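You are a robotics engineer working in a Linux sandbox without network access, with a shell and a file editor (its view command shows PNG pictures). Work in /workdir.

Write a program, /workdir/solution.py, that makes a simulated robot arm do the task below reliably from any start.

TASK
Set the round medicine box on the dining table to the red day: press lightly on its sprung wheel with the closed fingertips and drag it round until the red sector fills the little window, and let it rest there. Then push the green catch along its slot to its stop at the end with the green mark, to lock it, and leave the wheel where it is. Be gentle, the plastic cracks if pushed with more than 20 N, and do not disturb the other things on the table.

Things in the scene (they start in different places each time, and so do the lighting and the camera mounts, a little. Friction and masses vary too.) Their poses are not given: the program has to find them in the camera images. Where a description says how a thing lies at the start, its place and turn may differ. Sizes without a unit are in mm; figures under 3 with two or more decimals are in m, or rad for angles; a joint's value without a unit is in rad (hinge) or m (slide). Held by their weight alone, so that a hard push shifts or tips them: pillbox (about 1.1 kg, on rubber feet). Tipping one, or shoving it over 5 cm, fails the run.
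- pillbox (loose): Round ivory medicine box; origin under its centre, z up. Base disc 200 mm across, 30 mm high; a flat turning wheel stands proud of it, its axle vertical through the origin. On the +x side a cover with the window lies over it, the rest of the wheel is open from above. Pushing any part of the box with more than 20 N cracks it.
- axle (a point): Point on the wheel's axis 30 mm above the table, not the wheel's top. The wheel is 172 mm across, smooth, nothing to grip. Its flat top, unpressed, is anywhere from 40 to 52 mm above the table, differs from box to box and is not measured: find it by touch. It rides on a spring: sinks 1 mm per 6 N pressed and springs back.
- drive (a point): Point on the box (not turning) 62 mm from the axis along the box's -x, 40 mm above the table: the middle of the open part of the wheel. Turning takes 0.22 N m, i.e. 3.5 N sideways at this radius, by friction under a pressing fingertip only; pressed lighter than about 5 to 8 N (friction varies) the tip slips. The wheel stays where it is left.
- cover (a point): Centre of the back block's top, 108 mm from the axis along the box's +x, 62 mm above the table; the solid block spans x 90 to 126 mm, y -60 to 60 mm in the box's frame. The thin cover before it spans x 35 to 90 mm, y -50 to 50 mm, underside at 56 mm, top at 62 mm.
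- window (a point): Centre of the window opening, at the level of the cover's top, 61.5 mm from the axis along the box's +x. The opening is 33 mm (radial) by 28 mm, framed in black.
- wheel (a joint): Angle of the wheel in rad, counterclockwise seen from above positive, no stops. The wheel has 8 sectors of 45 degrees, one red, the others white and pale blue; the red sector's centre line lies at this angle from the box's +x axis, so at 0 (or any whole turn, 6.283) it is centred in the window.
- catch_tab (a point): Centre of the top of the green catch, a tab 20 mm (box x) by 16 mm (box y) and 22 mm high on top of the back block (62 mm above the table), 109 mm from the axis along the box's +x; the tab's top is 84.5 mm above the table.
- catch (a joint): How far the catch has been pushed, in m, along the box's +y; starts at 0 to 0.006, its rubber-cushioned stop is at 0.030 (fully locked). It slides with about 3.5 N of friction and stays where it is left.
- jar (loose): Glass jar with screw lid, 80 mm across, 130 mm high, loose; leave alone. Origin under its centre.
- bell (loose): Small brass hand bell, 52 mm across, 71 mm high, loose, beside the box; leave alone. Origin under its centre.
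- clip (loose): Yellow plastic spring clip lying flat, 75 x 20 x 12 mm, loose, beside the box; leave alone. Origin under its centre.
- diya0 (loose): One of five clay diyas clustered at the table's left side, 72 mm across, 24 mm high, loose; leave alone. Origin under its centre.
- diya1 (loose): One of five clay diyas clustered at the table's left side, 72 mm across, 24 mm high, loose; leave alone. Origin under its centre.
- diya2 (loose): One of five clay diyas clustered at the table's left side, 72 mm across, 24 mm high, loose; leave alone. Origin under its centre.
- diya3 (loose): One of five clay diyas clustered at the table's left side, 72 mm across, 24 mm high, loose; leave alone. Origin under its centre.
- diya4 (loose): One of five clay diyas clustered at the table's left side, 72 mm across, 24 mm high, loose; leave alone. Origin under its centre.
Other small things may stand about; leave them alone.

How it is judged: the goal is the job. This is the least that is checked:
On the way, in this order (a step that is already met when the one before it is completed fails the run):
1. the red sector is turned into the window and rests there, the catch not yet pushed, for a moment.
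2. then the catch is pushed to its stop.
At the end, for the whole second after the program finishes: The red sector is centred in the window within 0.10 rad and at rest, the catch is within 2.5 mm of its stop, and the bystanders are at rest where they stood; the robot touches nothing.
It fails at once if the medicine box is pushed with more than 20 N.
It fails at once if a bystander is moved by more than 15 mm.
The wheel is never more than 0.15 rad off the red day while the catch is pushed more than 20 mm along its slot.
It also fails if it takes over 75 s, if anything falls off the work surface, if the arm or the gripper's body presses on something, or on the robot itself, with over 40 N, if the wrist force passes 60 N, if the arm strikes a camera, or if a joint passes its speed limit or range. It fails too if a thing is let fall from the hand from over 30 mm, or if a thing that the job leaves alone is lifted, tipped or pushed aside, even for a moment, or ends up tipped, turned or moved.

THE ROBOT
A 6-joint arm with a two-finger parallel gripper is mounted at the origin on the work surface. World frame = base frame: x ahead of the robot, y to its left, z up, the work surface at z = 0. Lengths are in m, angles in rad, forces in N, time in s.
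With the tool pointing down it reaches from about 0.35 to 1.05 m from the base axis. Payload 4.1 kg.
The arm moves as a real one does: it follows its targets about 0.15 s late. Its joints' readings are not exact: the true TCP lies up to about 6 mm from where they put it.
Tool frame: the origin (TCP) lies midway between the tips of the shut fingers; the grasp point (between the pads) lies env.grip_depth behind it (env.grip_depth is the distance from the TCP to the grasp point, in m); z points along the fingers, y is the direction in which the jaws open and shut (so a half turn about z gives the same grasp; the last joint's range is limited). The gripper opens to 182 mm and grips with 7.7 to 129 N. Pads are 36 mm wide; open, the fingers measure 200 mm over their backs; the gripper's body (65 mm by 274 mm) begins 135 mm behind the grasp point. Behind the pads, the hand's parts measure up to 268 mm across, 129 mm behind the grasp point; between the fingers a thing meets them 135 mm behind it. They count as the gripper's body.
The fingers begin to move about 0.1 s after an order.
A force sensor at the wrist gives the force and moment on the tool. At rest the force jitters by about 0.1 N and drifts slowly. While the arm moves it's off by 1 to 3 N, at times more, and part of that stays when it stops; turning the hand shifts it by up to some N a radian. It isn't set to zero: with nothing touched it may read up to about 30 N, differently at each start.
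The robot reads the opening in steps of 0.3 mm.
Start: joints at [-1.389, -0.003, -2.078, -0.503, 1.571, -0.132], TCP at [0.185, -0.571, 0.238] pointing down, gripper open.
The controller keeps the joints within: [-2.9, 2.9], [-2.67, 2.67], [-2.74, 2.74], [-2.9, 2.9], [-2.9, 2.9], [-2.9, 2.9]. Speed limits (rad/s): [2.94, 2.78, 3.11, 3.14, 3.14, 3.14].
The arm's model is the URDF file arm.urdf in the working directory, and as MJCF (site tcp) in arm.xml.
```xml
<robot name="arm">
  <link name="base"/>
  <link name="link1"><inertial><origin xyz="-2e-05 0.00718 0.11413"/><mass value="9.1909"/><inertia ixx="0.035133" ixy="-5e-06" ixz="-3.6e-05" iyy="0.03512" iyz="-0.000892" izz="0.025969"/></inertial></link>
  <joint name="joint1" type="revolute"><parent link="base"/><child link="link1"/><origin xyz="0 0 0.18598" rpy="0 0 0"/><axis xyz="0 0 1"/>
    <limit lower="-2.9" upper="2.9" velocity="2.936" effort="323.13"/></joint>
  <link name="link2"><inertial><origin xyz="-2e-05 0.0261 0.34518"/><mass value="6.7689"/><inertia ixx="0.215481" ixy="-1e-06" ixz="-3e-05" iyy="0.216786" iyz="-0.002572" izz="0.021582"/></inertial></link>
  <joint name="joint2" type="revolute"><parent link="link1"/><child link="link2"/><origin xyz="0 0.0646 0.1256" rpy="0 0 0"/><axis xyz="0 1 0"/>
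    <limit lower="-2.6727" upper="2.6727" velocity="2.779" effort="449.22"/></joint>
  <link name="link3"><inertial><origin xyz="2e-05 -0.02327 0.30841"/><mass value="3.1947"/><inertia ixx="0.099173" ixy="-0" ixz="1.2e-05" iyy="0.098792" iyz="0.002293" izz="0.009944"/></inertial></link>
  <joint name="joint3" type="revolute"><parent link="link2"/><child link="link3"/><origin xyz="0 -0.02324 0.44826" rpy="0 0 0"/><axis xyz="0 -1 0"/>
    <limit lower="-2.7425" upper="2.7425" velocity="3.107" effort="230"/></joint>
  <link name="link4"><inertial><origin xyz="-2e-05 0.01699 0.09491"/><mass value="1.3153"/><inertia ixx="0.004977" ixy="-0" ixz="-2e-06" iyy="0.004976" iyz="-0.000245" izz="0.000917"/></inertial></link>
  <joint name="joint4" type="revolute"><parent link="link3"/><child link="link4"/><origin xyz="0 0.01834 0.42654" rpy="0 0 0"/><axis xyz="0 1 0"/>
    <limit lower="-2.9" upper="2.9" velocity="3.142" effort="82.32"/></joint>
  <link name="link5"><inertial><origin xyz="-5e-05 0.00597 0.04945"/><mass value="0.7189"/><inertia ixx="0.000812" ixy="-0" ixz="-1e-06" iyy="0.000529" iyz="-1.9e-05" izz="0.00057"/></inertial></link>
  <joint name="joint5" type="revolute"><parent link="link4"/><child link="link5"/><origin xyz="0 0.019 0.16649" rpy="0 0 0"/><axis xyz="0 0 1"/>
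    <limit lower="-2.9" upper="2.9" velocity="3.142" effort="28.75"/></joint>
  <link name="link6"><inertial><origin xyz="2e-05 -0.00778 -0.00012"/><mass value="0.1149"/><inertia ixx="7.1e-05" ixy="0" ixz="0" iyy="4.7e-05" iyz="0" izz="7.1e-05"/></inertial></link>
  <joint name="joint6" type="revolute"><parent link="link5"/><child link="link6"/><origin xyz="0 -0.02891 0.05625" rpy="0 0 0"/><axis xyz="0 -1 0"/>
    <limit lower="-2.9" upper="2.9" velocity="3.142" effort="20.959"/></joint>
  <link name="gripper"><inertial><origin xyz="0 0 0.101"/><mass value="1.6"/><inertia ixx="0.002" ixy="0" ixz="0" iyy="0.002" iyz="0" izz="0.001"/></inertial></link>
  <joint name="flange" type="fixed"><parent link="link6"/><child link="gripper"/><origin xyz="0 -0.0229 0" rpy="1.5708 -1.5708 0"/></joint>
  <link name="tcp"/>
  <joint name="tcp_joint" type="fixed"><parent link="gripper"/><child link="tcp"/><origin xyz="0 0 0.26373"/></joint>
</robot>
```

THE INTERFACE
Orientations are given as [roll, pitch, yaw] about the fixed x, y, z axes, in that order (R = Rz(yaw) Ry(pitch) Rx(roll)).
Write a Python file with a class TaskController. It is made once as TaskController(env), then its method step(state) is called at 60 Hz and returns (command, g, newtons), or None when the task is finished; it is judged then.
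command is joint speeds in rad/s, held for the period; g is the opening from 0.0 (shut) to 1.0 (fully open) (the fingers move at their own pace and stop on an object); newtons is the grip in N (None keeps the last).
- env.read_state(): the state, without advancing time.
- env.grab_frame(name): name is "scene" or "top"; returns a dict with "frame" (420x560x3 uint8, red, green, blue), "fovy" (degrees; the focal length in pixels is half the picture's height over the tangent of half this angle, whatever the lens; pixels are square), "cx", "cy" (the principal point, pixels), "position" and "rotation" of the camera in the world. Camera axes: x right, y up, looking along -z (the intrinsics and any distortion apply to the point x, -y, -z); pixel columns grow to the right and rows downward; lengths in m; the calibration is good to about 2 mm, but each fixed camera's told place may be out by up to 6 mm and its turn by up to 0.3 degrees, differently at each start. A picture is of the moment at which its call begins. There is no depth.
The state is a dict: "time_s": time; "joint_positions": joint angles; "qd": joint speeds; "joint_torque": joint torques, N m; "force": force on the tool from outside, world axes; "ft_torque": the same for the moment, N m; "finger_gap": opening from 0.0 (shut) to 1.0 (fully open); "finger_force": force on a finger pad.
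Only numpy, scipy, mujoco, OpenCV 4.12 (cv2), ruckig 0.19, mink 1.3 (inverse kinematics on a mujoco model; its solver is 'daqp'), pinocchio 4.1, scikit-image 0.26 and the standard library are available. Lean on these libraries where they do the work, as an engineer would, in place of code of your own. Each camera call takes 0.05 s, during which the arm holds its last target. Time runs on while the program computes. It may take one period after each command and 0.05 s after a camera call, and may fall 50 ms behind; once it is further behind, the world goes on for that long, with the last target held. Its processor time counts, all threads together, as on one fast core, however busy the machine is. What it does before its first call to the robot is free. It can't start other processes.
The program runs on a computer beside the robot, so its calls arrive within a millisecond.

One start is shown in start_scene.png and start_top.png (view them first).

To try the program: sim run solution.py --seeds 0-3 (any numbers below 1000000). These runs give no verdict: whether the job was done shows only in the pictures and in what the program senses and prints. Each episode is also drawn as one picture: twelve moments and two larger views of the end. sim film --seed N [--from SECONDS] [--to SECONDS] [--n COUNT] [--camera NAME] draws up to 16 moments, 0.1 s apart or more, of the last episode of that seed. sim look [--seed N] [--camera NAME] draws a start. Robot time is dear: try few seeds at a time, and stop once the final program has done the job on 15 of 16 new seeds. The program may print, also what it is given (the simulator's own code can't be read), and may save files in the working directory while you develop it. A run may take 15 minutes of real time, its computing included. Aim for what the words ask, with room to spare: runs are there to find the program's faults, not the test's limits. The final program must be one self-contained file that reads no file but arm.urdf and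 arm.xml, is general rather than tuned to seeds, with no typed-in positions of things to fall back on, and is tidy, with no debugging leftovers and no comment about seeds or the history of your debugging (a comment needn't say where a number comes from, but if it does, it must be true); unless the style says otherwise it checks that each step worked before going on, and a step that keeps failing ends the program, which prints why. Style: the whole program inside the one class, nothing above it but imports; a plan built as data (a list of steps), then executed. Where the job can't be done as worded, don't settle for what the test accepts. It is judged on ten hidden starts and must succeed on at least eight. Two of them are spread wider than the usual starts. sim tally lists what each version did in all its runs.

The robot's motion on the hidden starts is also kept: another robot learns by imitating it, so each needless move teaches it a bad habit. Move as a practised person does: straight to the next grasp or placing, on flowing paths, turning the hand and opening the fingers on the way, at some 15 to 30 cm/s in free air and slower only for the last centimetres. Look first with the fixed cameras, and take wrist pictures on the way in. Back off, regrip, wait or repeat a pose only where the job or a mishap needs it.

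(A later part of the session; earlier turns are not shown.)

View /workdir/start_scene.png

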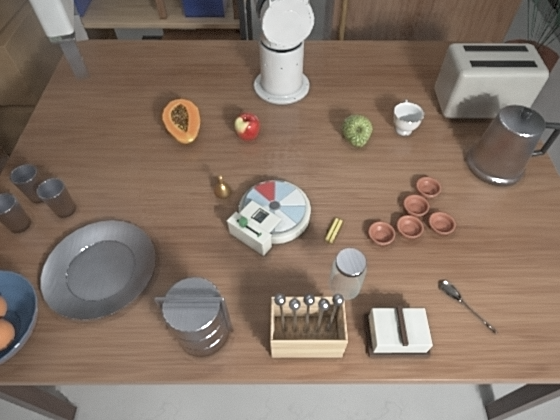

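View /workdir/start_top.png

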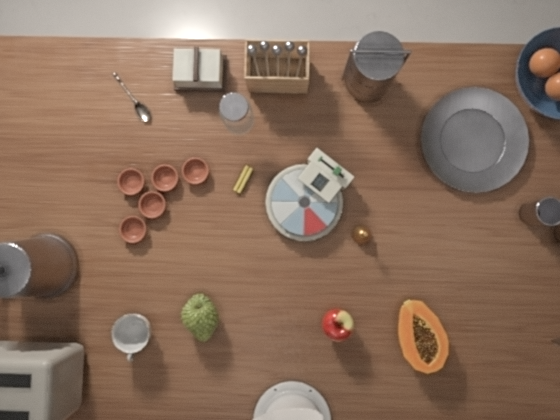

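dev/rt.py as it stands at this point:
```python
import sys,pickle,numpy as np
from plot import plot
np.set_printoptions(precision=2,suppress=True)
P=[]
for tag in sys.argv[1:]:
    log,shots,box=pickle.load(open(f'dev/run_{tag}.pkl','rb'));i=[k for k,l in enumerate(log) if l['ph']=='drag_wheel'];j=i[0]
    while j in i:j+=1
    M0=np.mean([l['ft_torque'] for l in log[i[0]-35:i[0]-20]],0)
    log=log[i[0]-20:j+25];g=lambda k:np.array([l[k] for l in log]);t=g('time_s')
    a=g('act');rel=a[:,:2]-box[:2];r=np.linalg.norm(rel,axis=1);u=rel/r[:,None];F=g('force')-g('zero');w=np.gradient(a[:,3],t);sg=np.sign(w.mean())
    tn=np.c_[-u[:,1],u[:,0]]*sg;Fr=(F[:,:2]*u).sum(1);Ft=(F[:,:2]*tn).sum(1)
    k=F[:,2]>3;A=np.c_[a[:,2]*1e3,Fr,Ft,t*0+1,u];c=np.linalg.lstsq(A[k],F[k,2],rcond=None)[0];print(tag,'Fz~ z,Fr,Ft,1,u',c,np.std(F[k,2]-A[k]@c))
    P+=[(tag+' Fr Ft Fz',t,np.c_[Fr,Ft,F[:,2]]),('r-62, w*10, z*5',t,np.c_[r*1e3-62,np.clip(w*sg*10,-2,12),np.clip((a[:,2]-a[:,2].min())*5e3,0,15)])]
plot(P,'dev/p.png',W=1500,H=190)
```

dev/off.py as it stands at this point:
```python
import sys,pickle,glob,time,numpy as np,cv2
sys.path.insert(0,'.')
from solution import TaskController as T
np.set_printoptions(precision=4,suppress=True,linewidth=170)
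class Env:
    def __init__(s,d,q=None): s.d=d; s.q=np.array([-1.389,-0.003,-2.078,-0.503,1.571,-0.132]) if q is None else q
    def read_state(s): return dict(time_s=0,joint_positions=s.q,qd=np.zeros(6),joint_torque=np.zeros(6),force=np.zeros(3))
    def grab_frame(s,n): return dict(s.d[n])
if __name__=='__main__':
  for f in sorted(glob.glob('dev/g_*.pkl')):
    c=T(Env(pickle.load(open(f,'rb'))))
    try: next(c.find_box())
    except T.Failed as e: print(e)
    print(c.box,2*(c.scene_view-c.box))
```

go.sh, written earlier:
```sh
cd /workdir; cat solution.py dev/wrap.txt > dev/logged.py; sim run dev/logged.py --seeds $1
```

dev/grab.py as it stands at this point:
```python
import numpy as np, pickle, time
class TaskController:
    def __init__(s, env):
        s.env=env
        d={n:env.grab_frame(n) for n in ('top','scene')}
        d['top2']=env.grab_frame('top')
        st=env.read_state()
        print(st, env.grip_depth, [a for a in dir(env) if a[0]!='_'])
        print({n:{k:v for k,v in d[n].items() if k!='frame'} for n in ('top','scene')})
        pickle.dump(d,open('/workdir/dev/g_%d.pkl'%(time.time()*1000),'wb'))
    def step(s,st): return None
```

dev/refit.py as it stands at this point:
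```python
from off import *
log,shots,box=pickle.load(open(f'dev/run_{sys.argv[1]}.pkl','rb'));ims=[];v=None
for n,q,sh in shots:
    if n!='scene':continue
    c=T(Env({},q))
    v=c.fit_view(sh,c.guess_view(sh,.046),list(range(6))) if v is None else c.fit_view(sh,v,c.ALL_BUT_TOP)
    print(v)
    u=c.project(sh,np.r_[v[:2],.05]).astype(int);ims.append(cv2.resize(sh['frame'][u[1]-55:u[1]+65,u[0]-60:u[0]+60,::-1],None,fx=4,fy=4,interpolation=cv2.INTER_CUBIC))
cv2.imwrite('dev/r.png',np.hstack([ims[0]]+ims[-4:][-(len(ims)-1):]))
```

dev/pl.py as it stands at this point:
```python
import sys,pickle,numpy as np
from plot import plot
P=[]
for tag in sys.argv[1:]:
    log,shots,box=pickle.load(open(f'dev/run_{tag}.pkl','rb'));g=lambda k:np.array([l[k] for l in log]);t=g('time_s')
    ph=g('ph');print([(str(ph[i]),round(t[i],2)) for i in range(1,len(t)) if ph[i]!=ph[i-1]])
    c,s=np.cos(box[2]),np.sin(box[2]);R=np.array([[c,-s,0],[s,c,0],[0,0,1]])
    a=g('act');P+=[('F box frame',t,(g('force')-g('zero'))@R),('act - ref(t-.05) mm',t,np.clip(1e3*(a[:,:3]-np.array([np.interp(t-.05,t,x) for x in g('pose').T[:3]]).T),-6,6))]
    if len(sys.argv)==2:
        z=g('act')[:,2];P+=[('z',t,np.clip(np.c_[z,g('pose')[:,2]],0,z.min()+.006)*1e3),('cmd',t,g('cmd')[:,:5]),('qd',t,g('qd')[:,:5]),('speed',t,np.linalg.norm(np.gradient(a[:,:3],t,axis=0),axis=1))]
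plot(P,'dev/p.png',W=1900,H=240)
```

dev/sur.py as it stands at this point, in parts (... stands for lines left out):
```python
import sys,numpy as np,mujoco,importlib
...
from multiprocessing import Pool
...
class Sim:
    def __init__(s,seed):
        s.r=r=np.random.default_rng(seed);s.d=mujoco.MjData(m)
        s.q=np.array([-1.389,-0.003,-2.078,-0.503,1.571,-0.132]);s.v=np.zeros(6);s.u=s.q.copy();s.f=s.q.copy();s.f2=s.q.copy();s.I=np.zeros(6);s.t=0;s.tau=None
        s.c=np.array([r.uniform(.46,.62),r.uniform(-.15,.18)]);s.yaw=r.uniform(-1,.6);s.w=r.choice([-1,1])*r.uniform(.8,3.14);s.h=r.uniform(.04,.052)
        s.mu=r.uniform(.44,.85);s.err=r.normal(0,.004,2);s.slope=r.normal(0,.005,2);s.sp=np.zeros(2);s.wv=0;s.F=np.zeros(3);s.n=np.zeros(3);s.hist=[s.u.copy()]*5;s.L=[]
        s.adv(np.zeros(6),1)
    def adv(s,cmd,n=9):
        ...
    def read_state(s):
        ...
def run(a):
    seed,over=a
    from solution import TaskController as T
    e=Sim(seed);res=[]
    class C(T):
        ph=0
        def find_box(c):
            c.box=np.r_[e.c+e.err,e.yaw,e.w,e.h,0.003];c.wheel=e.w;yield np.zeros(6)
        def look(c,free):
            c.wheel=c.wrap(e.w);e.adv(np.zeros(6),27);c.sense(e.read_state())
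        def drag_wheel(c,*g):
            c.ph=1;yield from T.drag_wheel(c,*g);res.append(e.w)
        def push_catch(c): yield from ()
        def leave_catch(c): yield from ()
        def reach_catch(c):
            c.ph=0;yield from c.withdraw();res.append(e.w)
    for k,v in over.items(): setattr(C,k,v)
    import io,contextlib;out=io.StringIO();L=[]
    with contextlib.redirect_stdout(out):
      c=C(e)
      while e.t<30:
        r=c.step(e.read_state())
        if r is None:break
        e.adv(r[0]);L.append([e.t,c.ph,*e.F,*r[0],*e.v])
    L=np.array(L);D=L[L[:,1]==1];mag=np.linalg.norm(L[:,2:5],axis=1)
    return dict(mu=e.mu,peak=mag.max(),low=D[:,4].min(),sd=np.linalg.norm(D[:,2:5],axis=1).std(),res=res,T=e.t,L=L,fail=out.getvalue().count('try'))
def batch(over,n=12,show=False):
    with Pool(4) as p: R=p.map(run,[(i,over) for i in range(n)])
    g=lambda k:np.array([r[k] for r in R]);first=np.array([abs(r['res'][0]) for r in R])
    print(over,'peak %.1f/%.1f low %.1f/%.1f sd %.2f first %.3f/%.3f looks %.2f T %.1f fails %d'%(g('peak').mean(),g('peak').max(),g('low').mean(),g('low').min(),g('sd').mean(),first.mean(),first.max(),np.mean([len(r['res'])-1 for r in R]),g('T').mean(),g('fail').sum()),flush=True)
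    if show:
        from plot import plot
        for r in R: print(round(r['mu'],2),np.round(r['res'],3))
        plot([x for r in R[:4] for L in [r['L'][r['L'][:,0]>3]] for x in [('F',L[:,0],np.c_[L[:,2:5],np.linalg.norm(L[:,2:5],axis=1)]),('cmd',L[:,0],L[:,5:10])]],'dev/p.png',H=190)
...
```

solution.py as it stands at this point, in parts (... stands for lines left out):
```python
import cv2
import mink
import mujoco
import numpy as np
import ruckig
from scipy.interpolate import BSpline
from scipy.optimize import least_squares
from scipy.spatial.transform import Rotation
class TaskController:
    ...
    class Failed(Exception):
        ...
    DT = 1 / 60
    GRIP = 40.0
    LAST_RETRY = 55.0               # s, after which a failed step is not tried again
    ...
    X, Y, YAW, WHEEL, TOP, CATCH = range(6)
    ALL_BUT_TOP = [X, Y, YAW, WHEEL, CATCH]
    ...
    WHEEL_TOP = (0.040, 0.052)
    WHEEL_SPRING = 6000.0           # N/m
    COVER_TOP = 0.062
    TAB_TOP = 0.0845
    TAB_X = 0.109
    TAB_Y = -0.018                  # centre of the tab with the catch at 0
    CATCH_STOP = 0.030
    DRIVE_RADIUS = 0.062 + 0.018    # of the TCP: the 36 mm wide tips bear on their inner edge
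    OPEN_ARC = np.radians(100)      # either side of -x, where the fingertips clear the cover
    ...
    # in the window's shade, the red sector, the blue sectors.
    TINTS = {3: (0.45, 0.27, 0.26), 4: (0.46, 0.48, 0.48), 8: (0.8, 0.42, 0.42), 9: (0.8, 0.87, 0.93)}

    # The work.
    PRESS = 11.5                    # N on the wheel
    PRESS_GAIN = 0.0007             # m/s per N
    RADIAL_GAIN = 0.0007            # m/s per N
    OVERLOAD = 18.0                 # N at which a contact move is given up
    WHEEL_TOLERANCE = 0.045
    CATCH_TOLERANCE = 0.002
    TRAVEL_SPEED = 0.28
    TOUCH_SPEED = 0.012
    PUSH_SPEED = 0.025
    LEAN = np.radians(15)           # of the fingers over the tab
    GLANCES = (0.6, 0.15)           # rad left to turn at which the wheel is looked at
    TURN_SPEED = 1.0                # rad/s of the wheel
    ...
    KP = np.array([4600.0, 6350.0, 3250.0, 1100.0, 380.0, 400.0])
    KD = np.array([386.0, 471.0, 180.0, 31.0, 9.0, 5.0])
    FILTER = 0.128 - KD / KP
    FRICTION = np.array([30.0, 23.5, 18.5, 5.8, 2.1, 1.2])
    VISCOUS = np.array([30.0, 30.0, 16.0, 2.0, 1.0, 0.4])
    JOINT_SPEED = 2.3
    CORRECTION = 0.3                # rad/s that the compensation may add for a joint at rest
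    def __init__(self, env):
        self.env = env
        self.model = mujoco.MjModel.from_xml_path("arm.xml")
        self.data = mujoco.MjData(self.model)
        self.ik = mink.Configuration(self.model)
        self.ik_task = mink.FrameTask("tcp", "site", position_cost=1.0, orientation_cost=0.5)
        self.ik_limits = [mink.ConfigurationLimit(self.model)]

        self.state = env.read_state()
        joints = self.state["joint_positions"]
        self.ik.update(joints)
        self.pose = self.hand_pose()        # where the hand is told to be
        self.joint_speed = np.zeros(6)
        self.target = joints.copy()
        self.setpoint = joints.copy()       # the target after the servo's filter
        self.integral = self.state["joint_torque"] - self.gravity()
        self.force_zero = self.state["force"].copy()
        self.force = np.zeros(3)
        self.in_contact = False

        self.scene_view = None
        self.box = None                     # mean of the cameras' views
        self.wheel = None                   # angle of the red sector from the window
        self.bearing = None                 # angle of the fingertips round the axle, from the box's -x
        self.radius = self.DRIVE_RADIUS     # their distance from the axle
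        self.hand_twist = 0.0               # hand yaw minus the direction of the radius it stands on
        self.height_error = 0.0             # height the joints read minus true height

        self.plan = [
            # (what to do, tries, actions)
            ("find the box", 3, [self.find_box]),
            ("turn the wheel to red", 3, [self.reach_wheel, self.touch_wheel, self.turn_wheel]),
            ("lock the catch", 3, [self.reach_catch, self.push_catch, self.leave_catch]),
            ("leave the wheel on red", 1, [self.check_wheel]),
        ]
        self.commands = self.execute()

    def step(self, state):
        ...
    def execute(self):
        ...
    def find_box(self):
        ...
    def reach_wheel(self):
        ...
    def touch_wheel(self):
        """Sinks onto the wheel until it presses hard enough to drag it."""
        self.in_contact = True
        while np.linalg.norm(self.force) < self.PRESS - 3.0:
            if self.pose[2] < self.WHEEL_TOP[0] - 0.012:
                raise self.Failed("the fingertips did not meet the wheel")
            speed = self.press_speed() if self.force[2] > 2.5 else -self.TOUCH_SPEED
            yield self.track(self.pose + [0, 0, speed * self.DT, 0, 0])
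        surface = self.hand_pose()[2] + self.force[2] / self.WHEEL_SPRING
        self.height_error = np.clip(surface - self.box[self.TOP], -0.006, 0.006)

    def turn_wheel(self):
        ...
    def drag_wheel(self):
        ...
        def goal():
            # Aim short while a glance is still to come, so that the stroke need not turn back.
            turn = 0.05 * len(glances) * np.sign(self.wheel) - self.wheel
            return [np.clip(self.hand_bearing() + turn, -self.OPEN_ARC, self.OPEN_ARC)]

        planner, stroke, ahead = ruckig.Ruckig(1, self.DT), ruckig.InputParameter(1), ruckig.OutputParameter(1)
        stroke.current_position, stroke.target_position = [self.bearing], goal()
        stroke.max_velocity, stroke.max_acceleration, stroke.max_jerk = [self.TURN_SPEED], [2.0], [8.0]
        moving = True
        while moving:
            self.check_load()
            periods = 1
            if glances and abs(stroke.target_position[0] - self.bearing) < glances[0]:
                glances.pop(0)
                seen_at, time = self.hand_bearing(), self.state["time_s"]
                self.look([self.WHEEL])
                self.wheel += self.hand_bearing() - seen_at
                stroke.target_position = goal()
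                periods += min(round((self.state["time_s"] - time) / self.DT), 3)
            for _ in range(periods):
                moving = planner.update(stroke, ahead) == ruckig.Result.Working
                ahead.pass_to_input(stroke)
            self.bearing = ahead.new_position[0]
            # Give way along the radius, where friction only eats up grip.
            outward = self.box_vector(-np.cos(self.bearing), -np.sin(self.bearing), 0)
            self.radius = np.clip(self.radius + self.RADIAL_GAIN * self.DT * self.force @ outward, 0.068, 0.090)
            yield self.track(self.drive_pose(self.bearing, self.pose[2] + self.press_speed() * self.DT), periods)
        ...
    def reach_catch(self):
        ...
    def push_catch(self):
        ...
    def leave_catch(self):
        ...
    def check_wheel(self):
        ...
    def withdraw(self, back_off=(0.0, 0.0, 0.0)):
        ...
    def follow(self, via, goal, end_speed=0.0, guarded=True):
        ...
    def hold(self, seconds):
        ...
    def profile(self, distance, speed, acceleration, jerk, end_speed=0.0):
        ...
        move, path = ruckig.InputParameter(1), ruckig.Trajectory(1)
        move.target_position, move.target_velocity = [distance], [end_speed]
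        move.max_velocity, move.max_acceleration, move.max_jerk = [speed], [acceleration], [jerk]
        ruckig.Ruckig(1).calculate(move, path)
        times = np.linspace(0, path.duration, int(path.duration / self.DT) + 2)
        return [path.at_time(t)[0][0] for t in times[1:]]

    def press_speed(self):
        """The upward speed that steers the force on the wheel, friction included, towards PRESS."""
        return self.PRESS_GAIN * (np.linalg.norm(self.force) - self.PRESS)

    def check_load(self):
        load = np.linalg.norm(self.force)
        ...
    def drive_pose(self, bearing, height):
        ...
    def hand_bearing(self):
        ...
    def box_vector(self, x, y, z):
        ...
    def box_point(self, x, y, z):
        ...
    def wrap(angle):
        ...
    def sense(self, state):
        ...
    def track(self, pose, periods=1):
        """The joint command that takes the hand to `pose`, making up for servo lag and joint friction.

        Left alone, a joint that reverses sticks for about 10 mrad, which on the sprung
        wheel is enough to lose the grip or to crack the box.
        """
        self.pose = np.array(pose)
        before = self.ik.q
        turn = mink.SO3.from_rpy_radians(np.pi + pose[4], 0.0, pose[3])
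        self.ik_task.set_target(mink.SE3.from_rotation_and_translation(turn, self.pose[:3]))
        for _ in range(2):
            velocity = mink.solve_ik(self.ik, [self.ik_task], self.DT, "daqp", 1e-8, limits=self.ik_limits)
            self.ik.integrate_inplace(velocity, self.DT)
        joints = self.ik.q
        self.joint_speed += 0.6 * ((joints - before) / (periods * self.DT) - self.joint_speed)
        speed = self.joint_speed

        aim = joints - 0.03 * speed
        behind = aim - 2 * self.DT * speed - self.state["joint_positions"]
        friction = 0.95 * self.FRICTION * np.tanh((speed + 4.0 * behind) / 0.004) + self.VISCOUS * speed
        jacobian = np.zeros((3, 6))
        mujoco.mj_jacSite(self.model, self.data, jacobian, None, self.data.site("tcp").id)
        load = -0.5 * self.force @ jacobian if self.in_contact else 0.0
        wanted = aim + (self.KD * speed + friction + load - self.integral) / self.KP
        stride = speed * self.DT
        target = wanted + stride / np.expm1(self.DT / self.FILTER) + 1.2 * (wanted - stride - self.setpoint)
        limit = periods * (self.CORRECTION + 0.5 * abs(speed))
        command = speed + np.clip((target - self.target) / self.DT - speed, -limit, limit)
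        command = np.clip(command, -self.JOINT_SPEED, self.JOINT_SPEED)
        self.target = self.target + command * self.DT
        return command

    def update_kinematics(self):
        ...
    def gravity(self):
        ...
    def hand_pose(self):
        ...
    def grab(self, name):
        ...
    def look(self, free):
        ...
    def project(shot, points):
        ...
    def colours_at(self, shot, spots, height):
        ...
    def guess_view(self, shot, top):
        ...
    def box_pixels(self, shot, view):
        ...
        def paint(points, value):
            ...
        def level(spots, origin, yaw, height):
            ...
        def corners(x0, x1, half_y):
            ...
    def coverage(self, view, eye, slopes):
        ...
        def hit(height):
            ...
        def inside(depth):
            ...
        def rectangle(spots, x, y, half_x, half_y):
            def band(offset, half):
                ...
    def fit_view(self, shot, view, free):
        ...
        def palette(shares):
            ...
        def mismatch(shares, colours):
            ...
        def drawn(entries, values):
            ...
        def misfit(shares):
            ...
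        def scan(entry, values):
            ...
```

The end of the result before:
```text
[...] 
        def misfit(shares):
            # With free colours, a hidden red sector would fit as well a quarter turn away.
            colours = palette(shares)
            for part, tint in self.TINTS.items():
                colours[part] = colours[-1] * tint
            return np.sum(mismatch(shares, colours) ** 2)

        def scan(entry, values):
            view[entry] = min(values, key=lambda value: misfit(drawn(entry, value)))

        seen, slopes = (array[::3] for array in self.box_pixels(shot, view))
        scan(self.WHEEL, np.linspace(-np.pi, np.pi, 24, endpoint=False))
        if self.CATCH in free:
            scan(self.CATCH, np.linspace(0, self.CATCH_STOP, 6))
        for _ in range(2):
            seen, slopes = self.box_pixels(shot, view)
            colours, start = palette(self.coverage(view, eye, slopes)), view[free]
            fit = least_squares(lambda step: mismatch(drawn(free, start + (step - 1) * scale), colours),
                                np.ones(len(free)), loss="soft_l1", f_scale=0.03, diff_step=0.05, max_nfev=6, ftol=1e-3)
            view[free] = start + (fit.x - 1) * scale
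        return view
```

```bash
cd /workdir; python3 - <<'E'
s=open('dev/wrap.txt').read()
s=s.replace("            pickle.dump(","""            Z=lambda p:[l['zero'] for l in s.log if l['ph']==p][:1]
            P=[np.linalg.norm(l['f']) for l in s.log if l['ph']=='push_catch' or l['ph']=='withdraw']
            if Z('push_catch'): print('  zero shift',(Z('push_catch')[0]-Z('drag_wheel')[0]).round(1),'push peak %.1f'%max(P),'qmax',np.abs([l['joint_positions'] for l in s.log]).max(0).round(2))
            pickle.dump(""").replace("'herr %.4f'%s.height_error,'Fend',s.force.round(1)","'herr %.4f'%s.height_error")
open('dev/wrap.txt','w').write(s)
E
rm dev/run_*; bash dev/go.sh 100-107 | grep -v -e drawn -e printed | sed 's/(forces smoothed.*limit)//'
```

```text
seed 100: ran (14.15 s, 0.1 s of it while the program computed)
  peaks : {'wrist_N': 13.04, 'joint_speed': 0.38}
    tag 5087
      t=0.00 view [ 0.5048 -0.0186 -0.1779 -0.8166  0.0482  0.0051] cpu 0.05
      t=0.00 view [ 0.5049 -0.0291 -0.1688 -0.8238  0.0482  0.0046] cpu 0.05
      t=5.87 view [ 0.5048 -0.0186 -0.1779 -0.2596  0.0466  0.0051] cpu 0.02
      t=6.62 view [ 0.5048 -0.0186 -0.1779  0.0336  0.0465  0.0051] cpu 0.02
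      t=12.78 view [ 0.5052 -0.0168 -0.1624  0.0139  0.0482  0.0298] cpu 0.04
    done: wheel +0.014 rad from red, catch at 29.8 mm
      drag Fz 3.2..12.0 herr -0.0029
      zero shift [-0.1 -1.  -0.1] push peak 7.8 qmax [1.39 0.48 2.68 1.22 1.57 0.56]
seed 101: ran (13.98 s, 0.1 s of it while the program computed)
  peaks : {'wrist_N': 14.24, 'joint_speed': 0.48}
    tag 4603
      t=0.00 view [ 0.4637 -0.1633 -0.3656  2.1456  0.0515  0.0063] cpu 0.06
      t=0.00 view [ 0.462  -0.1636 -0.373   2.155   0.0515  0.0045] cpu 0.05
      t=5.97 view [ 0.4637 -0.1633 -0.3656  0.7264  0.0497  0.0063] cpu 0.02
      t=6.47 view [ 0.4637 -0.1633 -0.3656  0.1944  0.0504  0.0063] cpu 0.03
      t=7.10 view [ 0.4637 -0.1633 -0.3656 -0.0227  0.0499  0.0063] cpu 0.02
      t=12.62 view [ 0.4639 -0.163  -0.3604 -0.0289  0.0515  0.0301] cpu 0.04
    done: wheel -0.029 rad from red, catch at 30.1 mm
      drag Fz 4.5..11.5 herr -0.0024
      zero shift [ 0.   0.1 -0.1] push peak 9.3 qmax [1.39 0.33 2.72 1.2  1.57 1.52]
seed 102: ran (14.87 s, 0.12 s of it while the program computed)
  peaks : {'wrist_N': 13.13, 'joint_speed': 0.65}
    tag 4313
      t=0.00 view [ 0.5965 -0.0595 -0.1418 -2.2455  0.0464  0.0051] cpu 0.06
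      t=0.00 view [ 0.606  -0.0559 -0.1413 -2.2488  0.0464  0.0047] cpu 0.06
      t=7.05 view [ 0.5965 -0.0595 -0.1418 -0.6911  0.0451  0.0051] cpu 0.03
      t=7.52 view [ 0.5965 -0.0595 -0.1418 -0.2044  0.0451  0.0051] cpu 0.02
      t=8.17 view [ 0.5965 -0.0595 -0.1418  0.0122  0.0444  0.0051] cpu 0.02
      t=13.50 view [ 0.5967 -0.0588 -0.147   0.0196  0.0464  0.0299] cpu 0.03
    done: wheel +0.020 rad from red, catch at 29.9 mm
      drag Fz 5.4..12.4 herr -0.0031
      zero shift [ 0.  -0.5  0.1] push peak 9.0 qmax [1.39 0.5  2.45 1.15 1.57 1.26]
seed 103: ran (13.5 s, 0.1 s of it while the program computed)
  peaks : {'wrist_N': 14.37, 'joint_speed': 0.43}
    tag 1053
      t=0.00 view [ 0.5403 -0.1374  0.0246 -1.3897  0.0404  0.0007] cpu 0.05
      t=0.00 view [ 0.5404 -0.1216  0.0196 -1.3777  0.0404  0.0007] cpu 0.06
      t=5.53 view [ 0.5403 -0.1374  0.0246 -0.756   0.0391  0.0007] cpu 0.02
      t=6.07 view [ 0.5403 -0.1374  0.0246 -0.1857  0.0388  0.0007] cpu 0.03
      t=6.68 view [ 0.5403 -0.1374  0.0246  0.0082  0.0386  0.0007] cpu 0.02
      t=12.13 view [ 0.5403 -0.1367  0.0241  0.0048  0.0404  0.0293] cpu 0.03
    done: wheel +0.005 rad from red, catch at 29.3 mm
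      drag Fz 3.9..11.3 herr -0.0011
      zero shift [-0.2 -0.7  0.9] push peak 8.4 qmax [1.39 0.44 2.57 1.2  1.57 1.09]
seed 104: ran (15.42 s, 0.1 s of it while the program computed)
  peaks : {'wrist_N': 13.22, 'joint_speed': 0.6}
    tag 832
      t=0.00 view [ 0.5265 -0.0499 -0.1612  2.5397  0.0493  0.0049] cpu 0.05
      t=0.00 view [ 0.5193 -0.0485 -0.1621  2.5466  0.0493  0.0038] cpu 0.06
      t=6.77 view [ 0.5265 -0.0499 -0.1612  0.7542  0.0478  0.0049] cpu 0.02
      t=7.30 view [ 0.5265 -0.0499 -0.1612  0.2265  0.0481  0.0049] cpu 0.02
      t=8.00 view [ 0.5265 -0.0499 -0.1612 -0.0284  0.0475  0.0049] cpu 0.02
      t=14.05 view [ 0.5267 -0.0479 -0.1366 -0.0313  0.0493  0.0291] cpu 0.04
    done: wheel -0.031 rad from red, catch at 29.1 mm
      drag Fz 5.6..13.4 herr -0.0023
      zero shift [ 0.8 -0.1  0.3] push peak 7.9 qmax [1.39 0.38 2.64 1.2  1.57 1.69]
seed 105: ran (16.01 s, 0.09 s of it while the program computed)
  peaks : {'wrist_N': 14.0, 'joint_speed': 0.58}
    tag 1781
      t=0.00 view [0.5415 0.1389 0.4423 2.6336 0.0448 0.004 ] cpu 0.06
      t=0.00 view [0.5575 0.1501 0.4212 2.6534 0.0448 0.0045] cpu 0.04
      t=7.69 view [0.5415 0.1389 0.4423 0.7094 0.0434 0.004 ] cpu 0.03
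      t=8.18 view [0.5415 0.1389 0.4423 0.2015 0.0433 0.004 ] cpu 0.02
      t=8.82 view [ 0.5415  0.1389  0.4423 -0.0326  0.0429  0.004 ] cpu 0.02
      t=14.64 view [ 0.5408  0.1402  0.4582 -0.0026  0.0448  0.0291] cpu 0.04
    done: wheel -0.003 rad from red, catch at 29.1 mm
      drag Fz 5.3..12.3 herr -0.0046
      zero shift [-0.4  0.3  0.2] push peak 9.4 qmax [1.39 0.46 2.55 1.19 1.57 1.98]
seed 106: ran (14.3 s, 0.12 s of it while the program computed)
  peaks : {'wrist_N': 13.31, 'joint_speed': 0.42}
    tag 430
      t=0.00 view [ 0.6023 -0.0709 -0.1971 -0.8693  0.0416  0.0019] cpu 0.06
      t=0.00 view [ 0.6052 -0.072  -0.2081 -0.8496  0.0416  0.0019] cpu 0.06
      t=5.38 view [ 0.6023 -0.0709 -0.1971 -0.7704  0.0403  0.0019] cpu 0.02
      t=5.98 view [ 0.6023 -0.0709 -0.1971 -0.2105  0.0402  0.0019] cpu 0.03
      t=6.68 view [ 0.6023 -0.0709 -0.1971  0.0074  0.0398  0.0019] cpu 0.02
      t=12.93 view [ 0.6026 -0.0696 -0.1794 -0.0056  0.0416  0.0293] cpu 0.04
    done: wheel -0.006 rad from red, catch at 29.3 mm
      drag Fz 5.3..11.9 herr -0.0022
      zero shift [-0.3  0.   0. ] push peak 8.4 qmax [1.39 0.51 2.44 1.15 1.57 0.55]
seed 107: ran (25.93 s, 0.15 s of it while the program computed)
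  peaks : {'wrist_N': 13.86, 'joint_speed': 0.58}
    tag 649
      t=0.00 view [ 0.533  -0.0807 -0.0394 -3.1829  0.0419  0.002 ] cpu 0.06
      t=0.00 view [ 0.5275 -0.0852 -0.0462 -3.1749  0.0419  0.0016] cpu 0.05
      t=7.79 view [ 0.533  -0.0807 -0.0394  0.789   0.0405  0.002 ] cpu 0.02
      t=8.36 view [ 0.533  -0.0807 -0.0394  0.2784  0.0405  0.002 ] cpu 0.02
      t=9.16 view [ 0.533  -0.0807 -0.0394  0.1625  0.0405  0.002 ] cpu 0.02
      t=10.19 view [ 0.533  -0.0807 -0.0394  0.0537  0.0405  0.002 ] cpu 0.02
      t=10.88 view [ 0.533  -0.0807 -0.0394  0.03    0.0404  0.002 ] cpu 0.02
      t=17.41 view [ 0.5474 -0.0749 -0.0699 -1.709   0.0419  0.0276] cpu 0.05
    lock the catch, try 1: the catch is only at 27.6 mm
      t=17.56 view [ 0.5475 -0.0744 -0.075  -0.1176  0.0419  0.0279] cpu 0.05
      t=24.43 view [ 0.5478 -0.0733 -0.0648 -0.1167  0.0419  0.0292] cpu 0.05
    leave the wheel on red, try 1: the wheel has moved to -0.12 rad from red
    stopped: could not leave the wheel on red
      drag Fz 7.0..11.3 herr -0.0035
      zero shift [-0.1 -0.7 -0.2] push peak 8.5 qmax [1.39 0.42 2.63 1.22 1.57 2.11]
8 run
```

```bash
cd /workdir; sed -i 's/\[ims\[0\]\]+ims\[-4:\]\[-(len(ims)-1):\]/ims[:7]/; s/fx=4,fy=4/fx=2.5,fy=2.5/' dev/refit.py; python3 dev/refit.py 649; python3 dev/rt.py 649 5087 4603 1781
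python3 - <<'E'
import sys;sys.path.insert(0,'dev')
from off import *
c=T(Env({}))
for r in (.5,.45,.42,.4,.38,.36,.34,.32):
    p0=c.pose.copy()
    for u in np.linspace(0,1,100): c.track(p0+(np.array([r,0,.04,0,0])-p0)*u)
    t=c.ik.get_transform_frame_to_world('tcp','site');print(r,c.ik.q,t.translation())
E
```

View /workdir/dev/r.png

View /workdir/dev/p.png

```text
[ 0.533  -0.0807 -0.0394 -3.1829  0.0419  0.002 ]
[ 0.5426 -0.0747 -0.0811  0.9117  0.0419  0.0023]
[ 0.5452 -0.0751 -0.1008  0.3951  0.0419  0.0021]
[ 0.5475 -0.0775 -0.1067  0.1137  0.0419  0.0021]
[ 0.5477 -0.078  -0.0958 -0.0612  0.0419  0.0018]
[ 0.5476 -0.0766 -0.1154 -0.0757  0.0419  0.0022]
[ 0.5476 -0.0742 -0.0761 -0.1133  0.0419  0.0275]
[ 0.5475 -0.0744 -0.0749 -0.1172  0.0419  0.0279]
[ 0.5478 -0.0733 -0.0648 -0.1167  0.0419  0.0292]
649 Fz~ z,Fr,Ft,1,u [ -2.56   0.28  -0.03 101.58  -0.33   0.66] 0.7046748657599381
5087 Fz~ z,Fr,Ft,1,u [ -4.06   0.48   0.03 176.77  -7.65   1.43] 0.5202018907490048
4603 Fz~ z,Fr,Ft,1,u [ -3.68   0.4   -0.   181.15   0.06  -0.38] 0.7163012482833704
1781 Fz~ z,Fr,Ft,1,u [ -4.44   0.29   0.33 177.17  -1.9   -2.19] 0.8130760636012666
0.5 [-0.1581  0.2327 -2.5049 -1.1669  1.5708 -0.1581] [ 0.5  -0.    0.04]
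0.45 [-0.1758  0.1552 -2.6245 -1.2089  1.5708 -0.1758] [0.45 0.   0.04]
0.42 [-0.1885  0.1046 -2.6951 -1.2289  1.5708 -0.1885] [0.42 0.   0.04]
0.4 [-0.198   0.068  -2.7417 -1.2389  1.5708 -0.198 ] [0.4  0.   0.04]
0.38 [-0.1998  0.0227 -2.7425 -1.1765  1.5678 -0.1998] [0.3918 0.     0.0436]
0.36 [-0.2021 -0.0292 -2.7425 -1.1063  1.565  -0.202 ] [0.383  0.     0.0483]
0.34 [-0.2052 -0.0891 -2.7425 -1.0283  1.5624 -0.2049] [0.3733 0.     0.0542]
0.32 [-0.2093 -0.1584 -2.7425 -0.9413  1.56   -0.2089] [0.3623 0.     0.0616]
```

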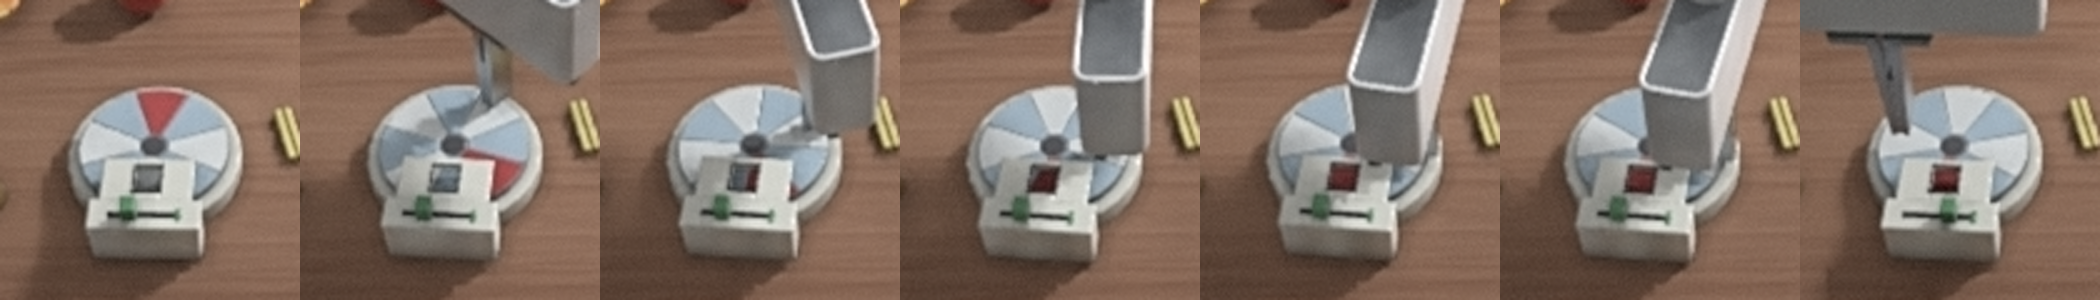

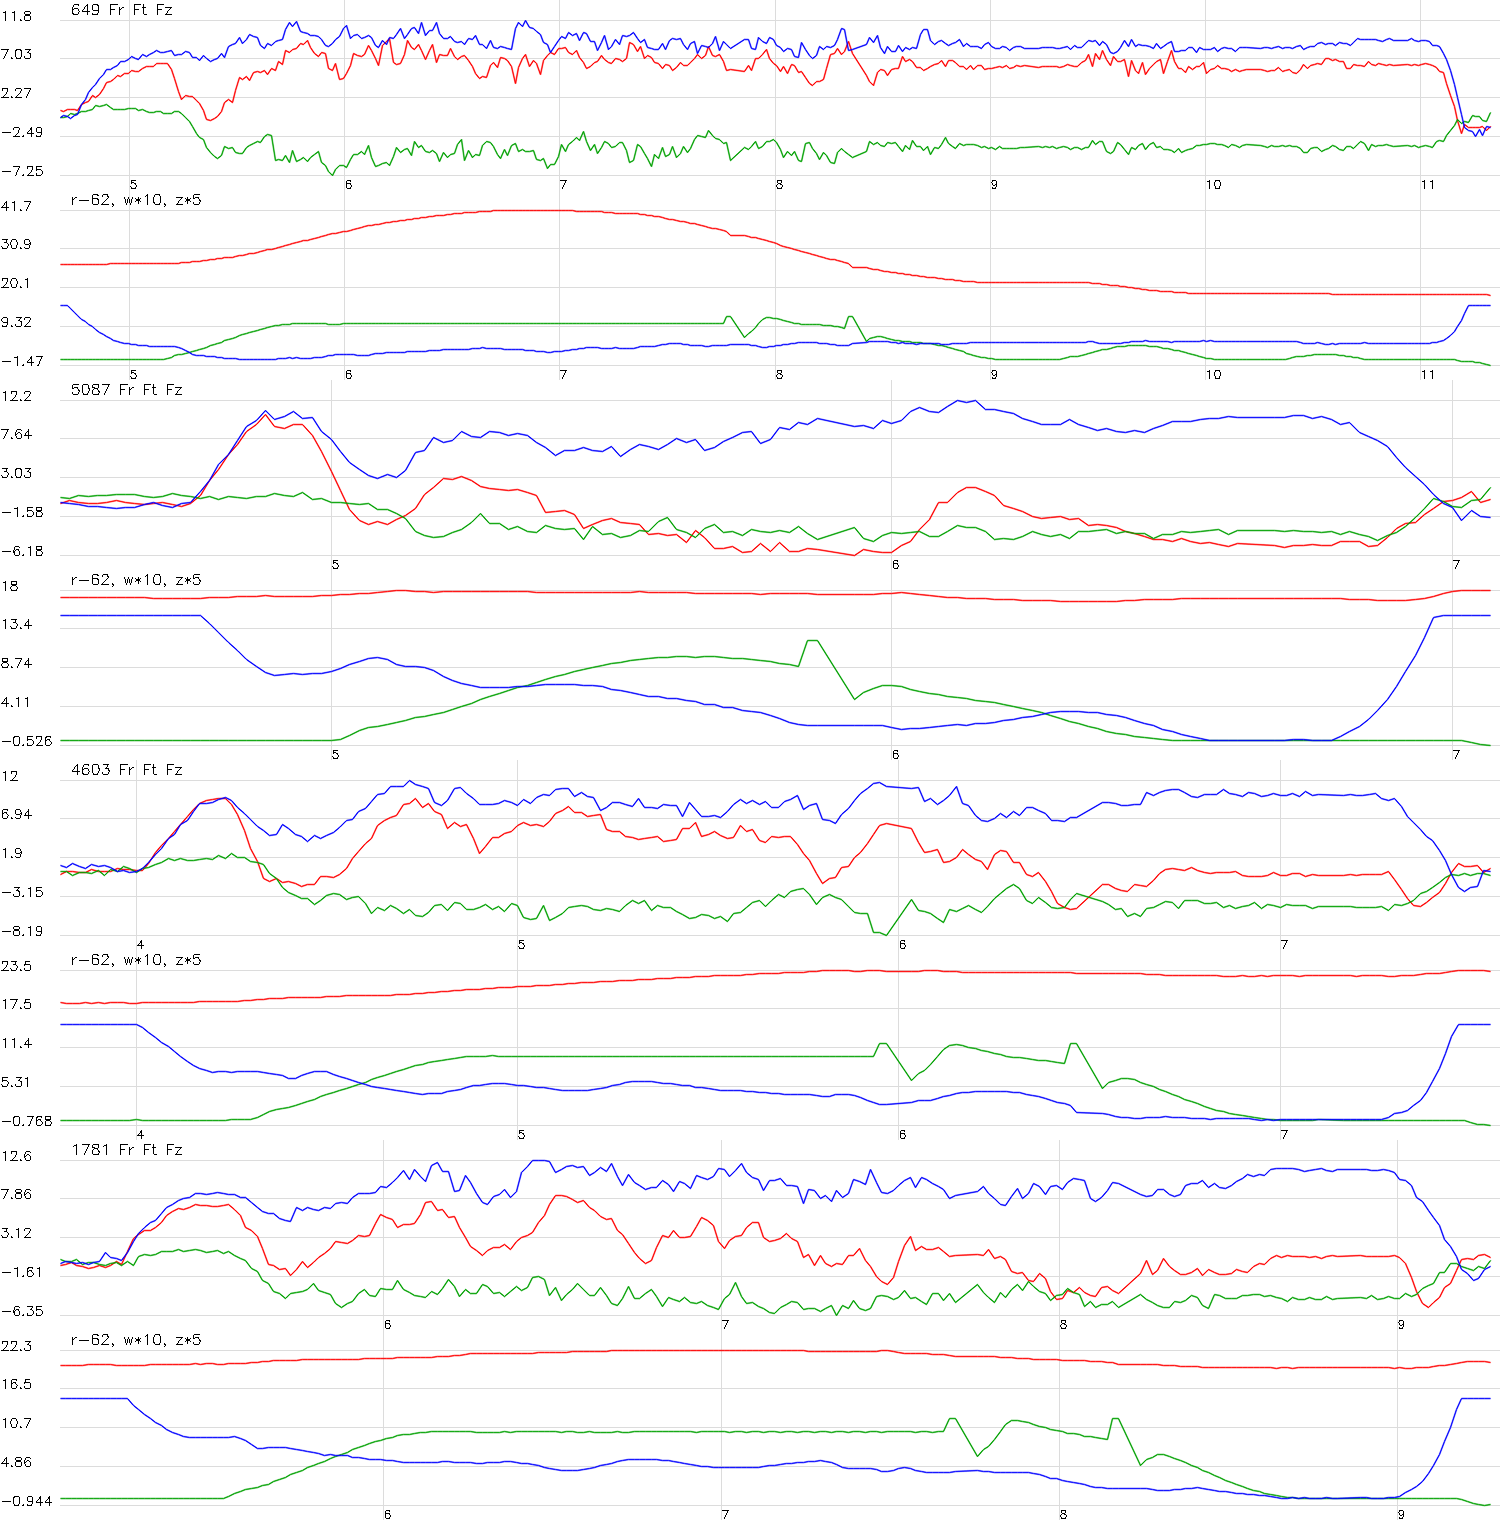

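```bash
cd /workdir; cat > dev/tip.py <<'E'
from off import *
rows=[]
for tag in sys.argv[1:]:
    log,shots,box=pickle.load(open(f'dev/run_{tag}.pkl','rb'))
    c=T(Env({'scene':shots[0][2],'top':shots[1][2]}));next(c.find_box());off=np.r_[(c.scene_view-c.box)[:2],0];box=c.box
    D=[l for l in log if l['ph']=='drag_wheel'];r=[np.hypot(*(l['pose'][:2]-box[:2]))*1e3 for l in D];b=[l['pose'][3]-box[2] for l in D]
    print(tag,[(round(b[i],2).item(),round(r[i],1).item()) for i in np.linspace(0,len(r)-1,8).astype(int)])
    n,q,sh=shots[2];c=T(Env({},q));tcp=c.data.site('tcp');Rm=tcp.xmat.reshape(3,3);p=tcp.xpos+off+[0,0,.0025]
    u=c.project(sh,p).astype(int);x0,y0=u[0]-30,u[1]-45;K=7
    im=cv2.resize(sh['frame'][y0:y0+65,x0:x0+60,::-1],None,fx=K,fy=K,interpolation=cv2.INTER_CUBIC).copy()
    for z in (0,-.05):
        P=c.project(sh,p+np.array([[x,y,z] for x,y in((-.018,-.007),(-.018,.007),(.018,.007),(.018,-.007))])@Rm.T)
        cv2.polylines(im,[((P-[x0,y0]+.5)*K).astype('i4')],True,(0,255,255),1)
    cv2.putText(im,tag,(5,20),0,.7,(0,255,255),2);rows.append(im)
cv2.imwrite('dev/r.png',np.vstack([np.hstack(rows[:4]),np.hstack(rows[4:])]))
E
python3 dev/tip.py 649 5087 4603 1781 4313 1053 832 430
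```

View /workdir/dev/r.png

```text
649 [(1.65, 80.1), (1.21, 82.6), (0.41, 86.7), (-0.41, 90.0), (-1.25, 90.0), (-1.54, 90.0), (-1.71, 90.0), (-1.75, 90.0)]
5087 [(-0.51, 80.1), (-0.49, 81.0), (-0.36, 81.1), (-0.15, 80.9), (0.08, 80.0), (0.26, 79.2), (0.33, 79.2), (0.33, 78.8)]
4603 [(1.18, 80.1), (1.08, 80.9), (0.73, 82.4), (0.32, 84.0), (-0.08, 85.2), (-0.55, 85.7), (-0.88, 85.4), (-0.92, 85.3)]
1781 [(1.42, 80.1), (1.29, 81.2), (0.83, 82.5), (0.36, 83.8), (-0.12, 84.7), (-0.64, 84.7), (-1.08, 83.9), (-1.15, 83.8)]
4313 [(-1.22, 80.1), (-1.12, 80.8), (-0.75, 81.8), (-0.33, 82.9), (0.08, 83.1), (0.55, 82.5), (0.9, 81.3), (0.94, 81.1)]
1053 [(-0.79, 80.1), (-0.75, 80.8), (-0.55, 81.3), (-0.25, 81.3), (0.1, 81.1), (0.39, 80.8), (0.55, 80.3), (0.56, 80.3)]
832 [(1.37, 80.1), (1.24, 81.1), (0.78, 81.9), (0.31, 82.8), (-0.17, 83.3), (-0.69, 83.7), (-1.11, 83.7), (-1.18, 83.9)]
430 [(-0.53, 80.1), (-0.51, 80.7), (-0.38, 80.7), (-0.12, 80.4), (0.1, 79.7), (0.26, 79.1), (0.33, 78.6), (0.33, 78.4)]
```

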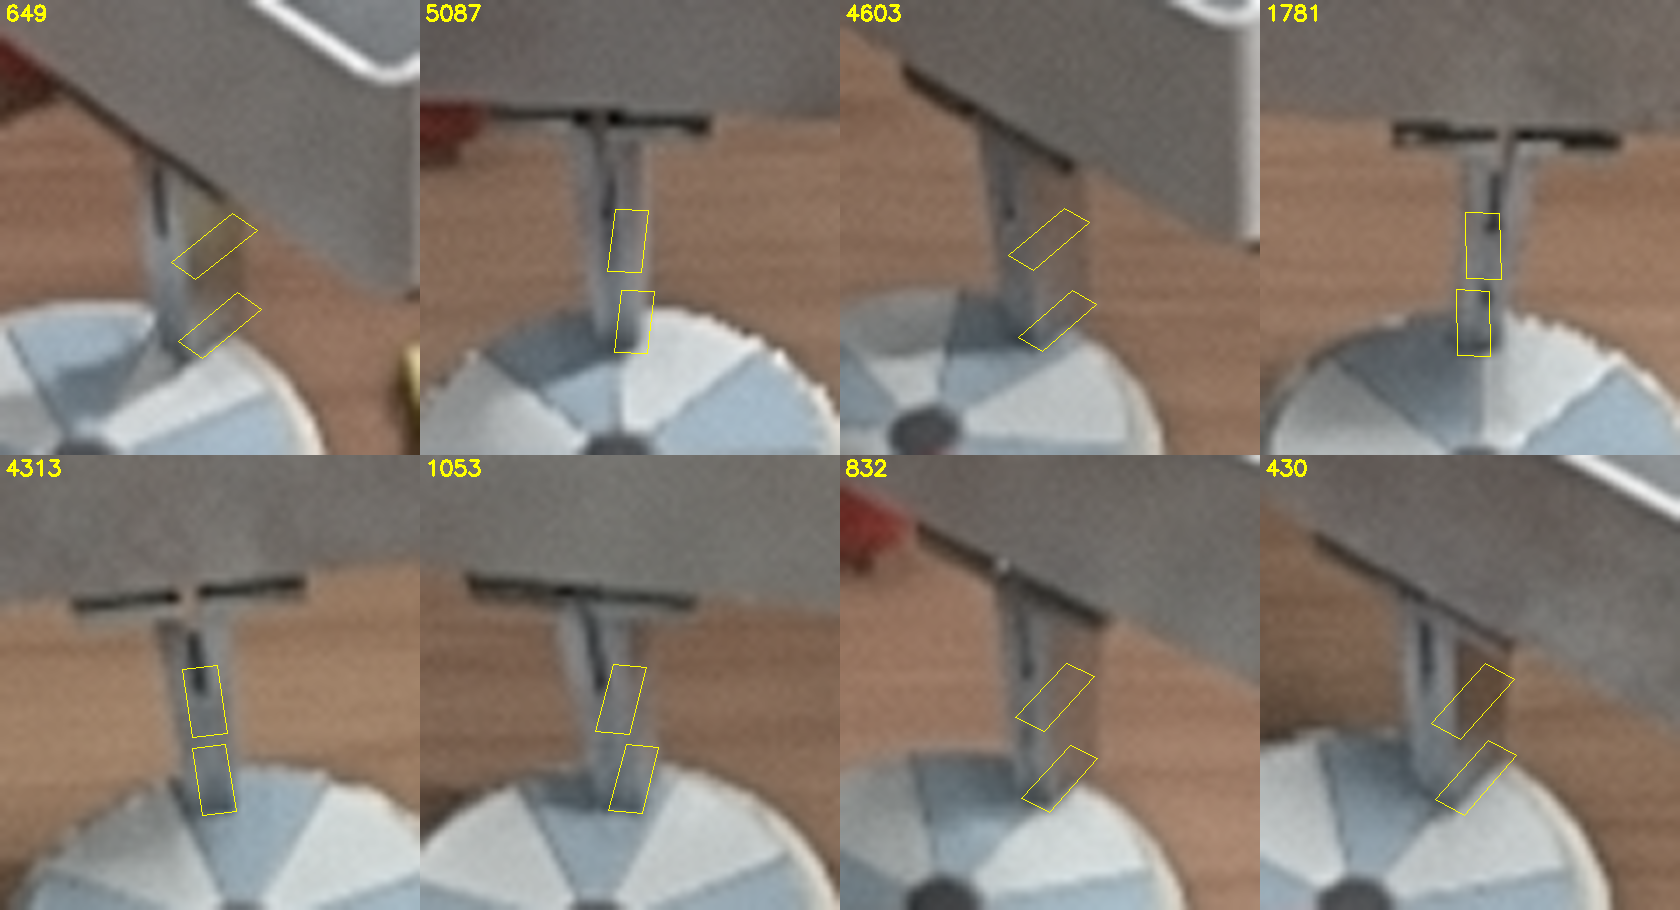

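```bash
cd /workdir; python3 - <<'E'
s=open('solution.py').read()
def rep(a,b):
    global s
    assert a in s,a
    s=s.replace(a,b)
def cut(a,b,new):
    global s
    i=s.index(a);j=s.index(b,i);s=s[:i]+new+s[j:]
cut("            self.bearing = ahead.new_position[0]","            yield self.track(self.drive_pose",'''            self.advance_round_axle(ahead.new_position[0])
''')
rep("    def press_speed(self):",'''    def advance_round_axle(self, bearing):
        """Moves the stroke on to `bearing`, giving way to radial friction, which would shove the box.

        A lasting radial force means that the axle is not quite where the cameras put it,
        so the force also corrects the centre that the stroke curves round.
        """
        turn, self.bearing = bearing - self.bearing, bearing
        outward = self.box_vector(-np.cos(bearing), -np.sin(bearing), 0)
        onward = np.cross([0, 0, 1], outward)
        load = self.force @ outward
        self.axle_error += self.AXLE_GAIN * load * turn * onward
        self.radius += self.RADIAL_GAIN * load * self.DT + turn * self.axle_error @ onward
        self.radius = np.clip(self.radius, self.DRIVE_RADIUS - 0.02, self.DRIVE_RADIUS + 0.025)

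    def press_speed(self):''')
rep("    OVERLOAD =","    AXLE_GAIN = 0.002               # m/rad per N\n    WR=0\n    OVERLOAD =")
rep("(np.linalg.norm(self.force) - self.PRESS)\n","(np.linalg.norm(self.force*[1+self.WR,1+self.WR,1]) - self.PRESS)\n")
rep("        self.hand_twist = 0.0 ","        self.axle_error = np.zeros(3)       # offset of the axle, as felt while dragging\n        self.hand_twist = 0.0 ")
rep("load = -0.5 * self.force @","load = -(self.force*[self.FX,self.FX,.5]) @")
rep("    WR=0","    WR=0;FX=.5;OUT=0")
rep("            yield self.track(self.pose + [0, 0, speed * self.DT, 0, 0])","""            if self.force[2] > 2.5:
                self.radius -= self.OUT * speed * self.DT
            yield self.track(self.drive_pose(self.bearing, self.pose[2] + speed * self.DT))""")
open('solution.py','w').write(s)
s=open('dev/sur.py').read()
rep("s.err=r.normal(0,.004,2)","s.err=r.normal(0,.0055,2)")
rep("return dict(mu=e.mu,","return dict(ex=np.maximum(0,np.hypot(L[:,2],L[:,3])-.33*(10.8+L[:,4])).sum()/60,mu=e.mu,")
rep("print(over,'peak","print(over,'ex %.2f/%.2f'%(g('ex').mean(),g('ex').max()),'peak")
rep("n=12","n=24")
open('dev/sur.py','w').write(s)
E
export OMP_NUM_THREADS=1 OPENBLAS_NUM_THREADS=1; python3 dev/sur.py "AXLE_GAIN=0" "AXLE_GAIN=.001" "" "AXLE_GAIN=.003" "RADIAL_GAIN=.0012" "RADIAL_GAIN=.0012,FX=.2" "FX=0" "WR=.3,PRESS=12" "WR=.5,PRESS=12.5" "OUT=.35" "TURN_SPEED=.8" "RADIAL_GAIN=.001,AXLE_GAIN=.0015,WR=.3,PRESS=12,OUT=.35,TURN_SPEED=.85"
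python3 - <<'E'
import sys;sys.path.insert(0,'dev')
from off import *
c=T(Env({}));c.model.jnt_range[2]=[-2.69,2.69];import mink;c.ik_limits=[mink.ConfigurationLimit(c.model)];c.ik_task.set_orientation_cost(.01)
for r in (.5,.45,.42,.4,.38,.36,.34,.32,.3):
    p0=c.pose.copy()
    for u in np.linspace(0,1,100): c.track(p0+(np.array([r,0,.036,0,0])-p0)*u)
    t=c.ik.get_transform_frame_to_world('tcp','site');print(r,c.ik.q,t.translation(),t.rotation().as_matrix()[:,2])
E
```

```text
{'AXLE_GAIN': 0} ex 0.24/1.30 peak 13.9/16.4 low 6.3/4.6 sd 1.43 first 0.015/0.033 looks 1.00 T 9.4 fails 0
{'AXLE_GAIN': 0.001} ex 0.15/0.92 peak 14.0/15.7 low 6.4/4.6 sd 1.42 first 0.013/0.028 looks 1.00 T 9.4 fails 0
{} ex 0.08/0.46 peak 14.3/16.7 low 6.4/4.6 sd 1.43 first 0.012/0.028 looks 1.00 T 9.4 fails 0
{'AXLE_GAIN': 0.003} ex 0.07/0.40 peak 14.6/17.5 low 6.4/4.6 sd 1.47 first 0.012/0.029 looks 1.00 T 9.4 fails 0
{'RADIAL_GAIN': 0.0012} ex 0.10/0.76 peak 14.9/17.7 low 6.2/4.3 sd 1.58 first 0.012/0.032 looks 1.00 T 9.4 fails 0
{'RADIAL_GAIN': 0.0012, 'FX': 0.2} ex 0.09/0.71 peak 14.8/18.3 low 6.1/4.6 sd 1.51 first 0.013/0.033 looks 1.00 T 9.4 fails 0
{'FX': 0} ex 0.05/0.38 peak 14.0/15.2 low 6.1/4.7 sd 1.47 first 0.013/0.029 looks 1.00 T 9.3 fails 0
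{'WR': 0.3, 'PRESS': 12} ex 0.08/0.36 peak 14.0/15.9 low 6.4/4.6 sd 1.34 first 0.013/0.028 looks 1.00 T 9.5 fails 0
{'WR': 0.5, 'PRESS': 12.5} ex 0.07/0.31 peak 13.9/16.1 low 6.5/4.9 sd 1.32 first 0.013/0.026 looks 1.00 T 9.6 fails 0
{'OUT': 0.35} ex 0.07/0.48 peak 14.4/16.3 low 6.1/4.4 sd 1.49 first 0.012/0.029 looks 1.00 T 9.4 fails 0
{'TURN_SPEED': 0.8} ex 0.07/0.45 peak 14.3/15.9 low 6.4/4.6 sd 1.35 first 0.012/0.028 looks 1.00 T 9.7 fails 0
{'RADIAL_GAIN': 0.001, 'AXLE_GAIN': 0.0015, 'WR': 0.3, 'PRESS': 12, 'OUT': 0.35, 'TURN_SPEED': 0.85} ex 0.09/0.48 peak 14.6/17.4 low 6.3/4.9 sd 1.44 first 0.013/0.028 looks 1.00 T 9.7 fails 0
0.5 [-0.1581  0.2466 -2.5064 -1.1822  1.5708 -0.1581] [ 0.5   -0.     0.036] [ 0. -0. -1.]
0.45 [-0.1758  0.1722 -2.6262 -1.2276  1.5708 -0.1758] [0.45  0.    0.036] [ 0. -0. -1.]
0.42 [-0.1875  0.1197 -2.69   -1.2307  1.5694 -0.1875] [0.42  0.    0.036] [-0.0083  0.0002 -1.    ]
0.4 [-0.1904  0.0612 -2.69   -1.1193  1.5613 -0.1901] [0.4   0.    0.036] [-0.0618  0.0022 -0.9981]
0.38 [-0.1944  0.009  -2.69   -1.0164  1.5541 -0.1935] [0.38  0.    0.036] [-0.1127  0.0051 -0.9936]
0.36 [-0.1994 -0.0379 -2.69   -0.9204  1.5473 -0.1975] [0.36  0.    0.036] [-0.1616  0.0087 -0.9868]
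0.34 [-0.2051 -0.08   -2.69   -0.8304  1.5409 -0.202 ] [0.3401 0.     0.036 ] [-0.2089  0.0129 -0.9778]
0.32 [-0.2116 -0.1177 -2.69   -0.7455  1.5344 -0.2069] [0.3201 0.     0.036 ] [-0.255   0.0176 -0.9668]
0.3 [-0.2188 -0.1512 -2.69   -0.6652  1.5278 -0.2122] [0.3001 0.     0.036 ] [-0.3001  0.0227 -0.9536]
```

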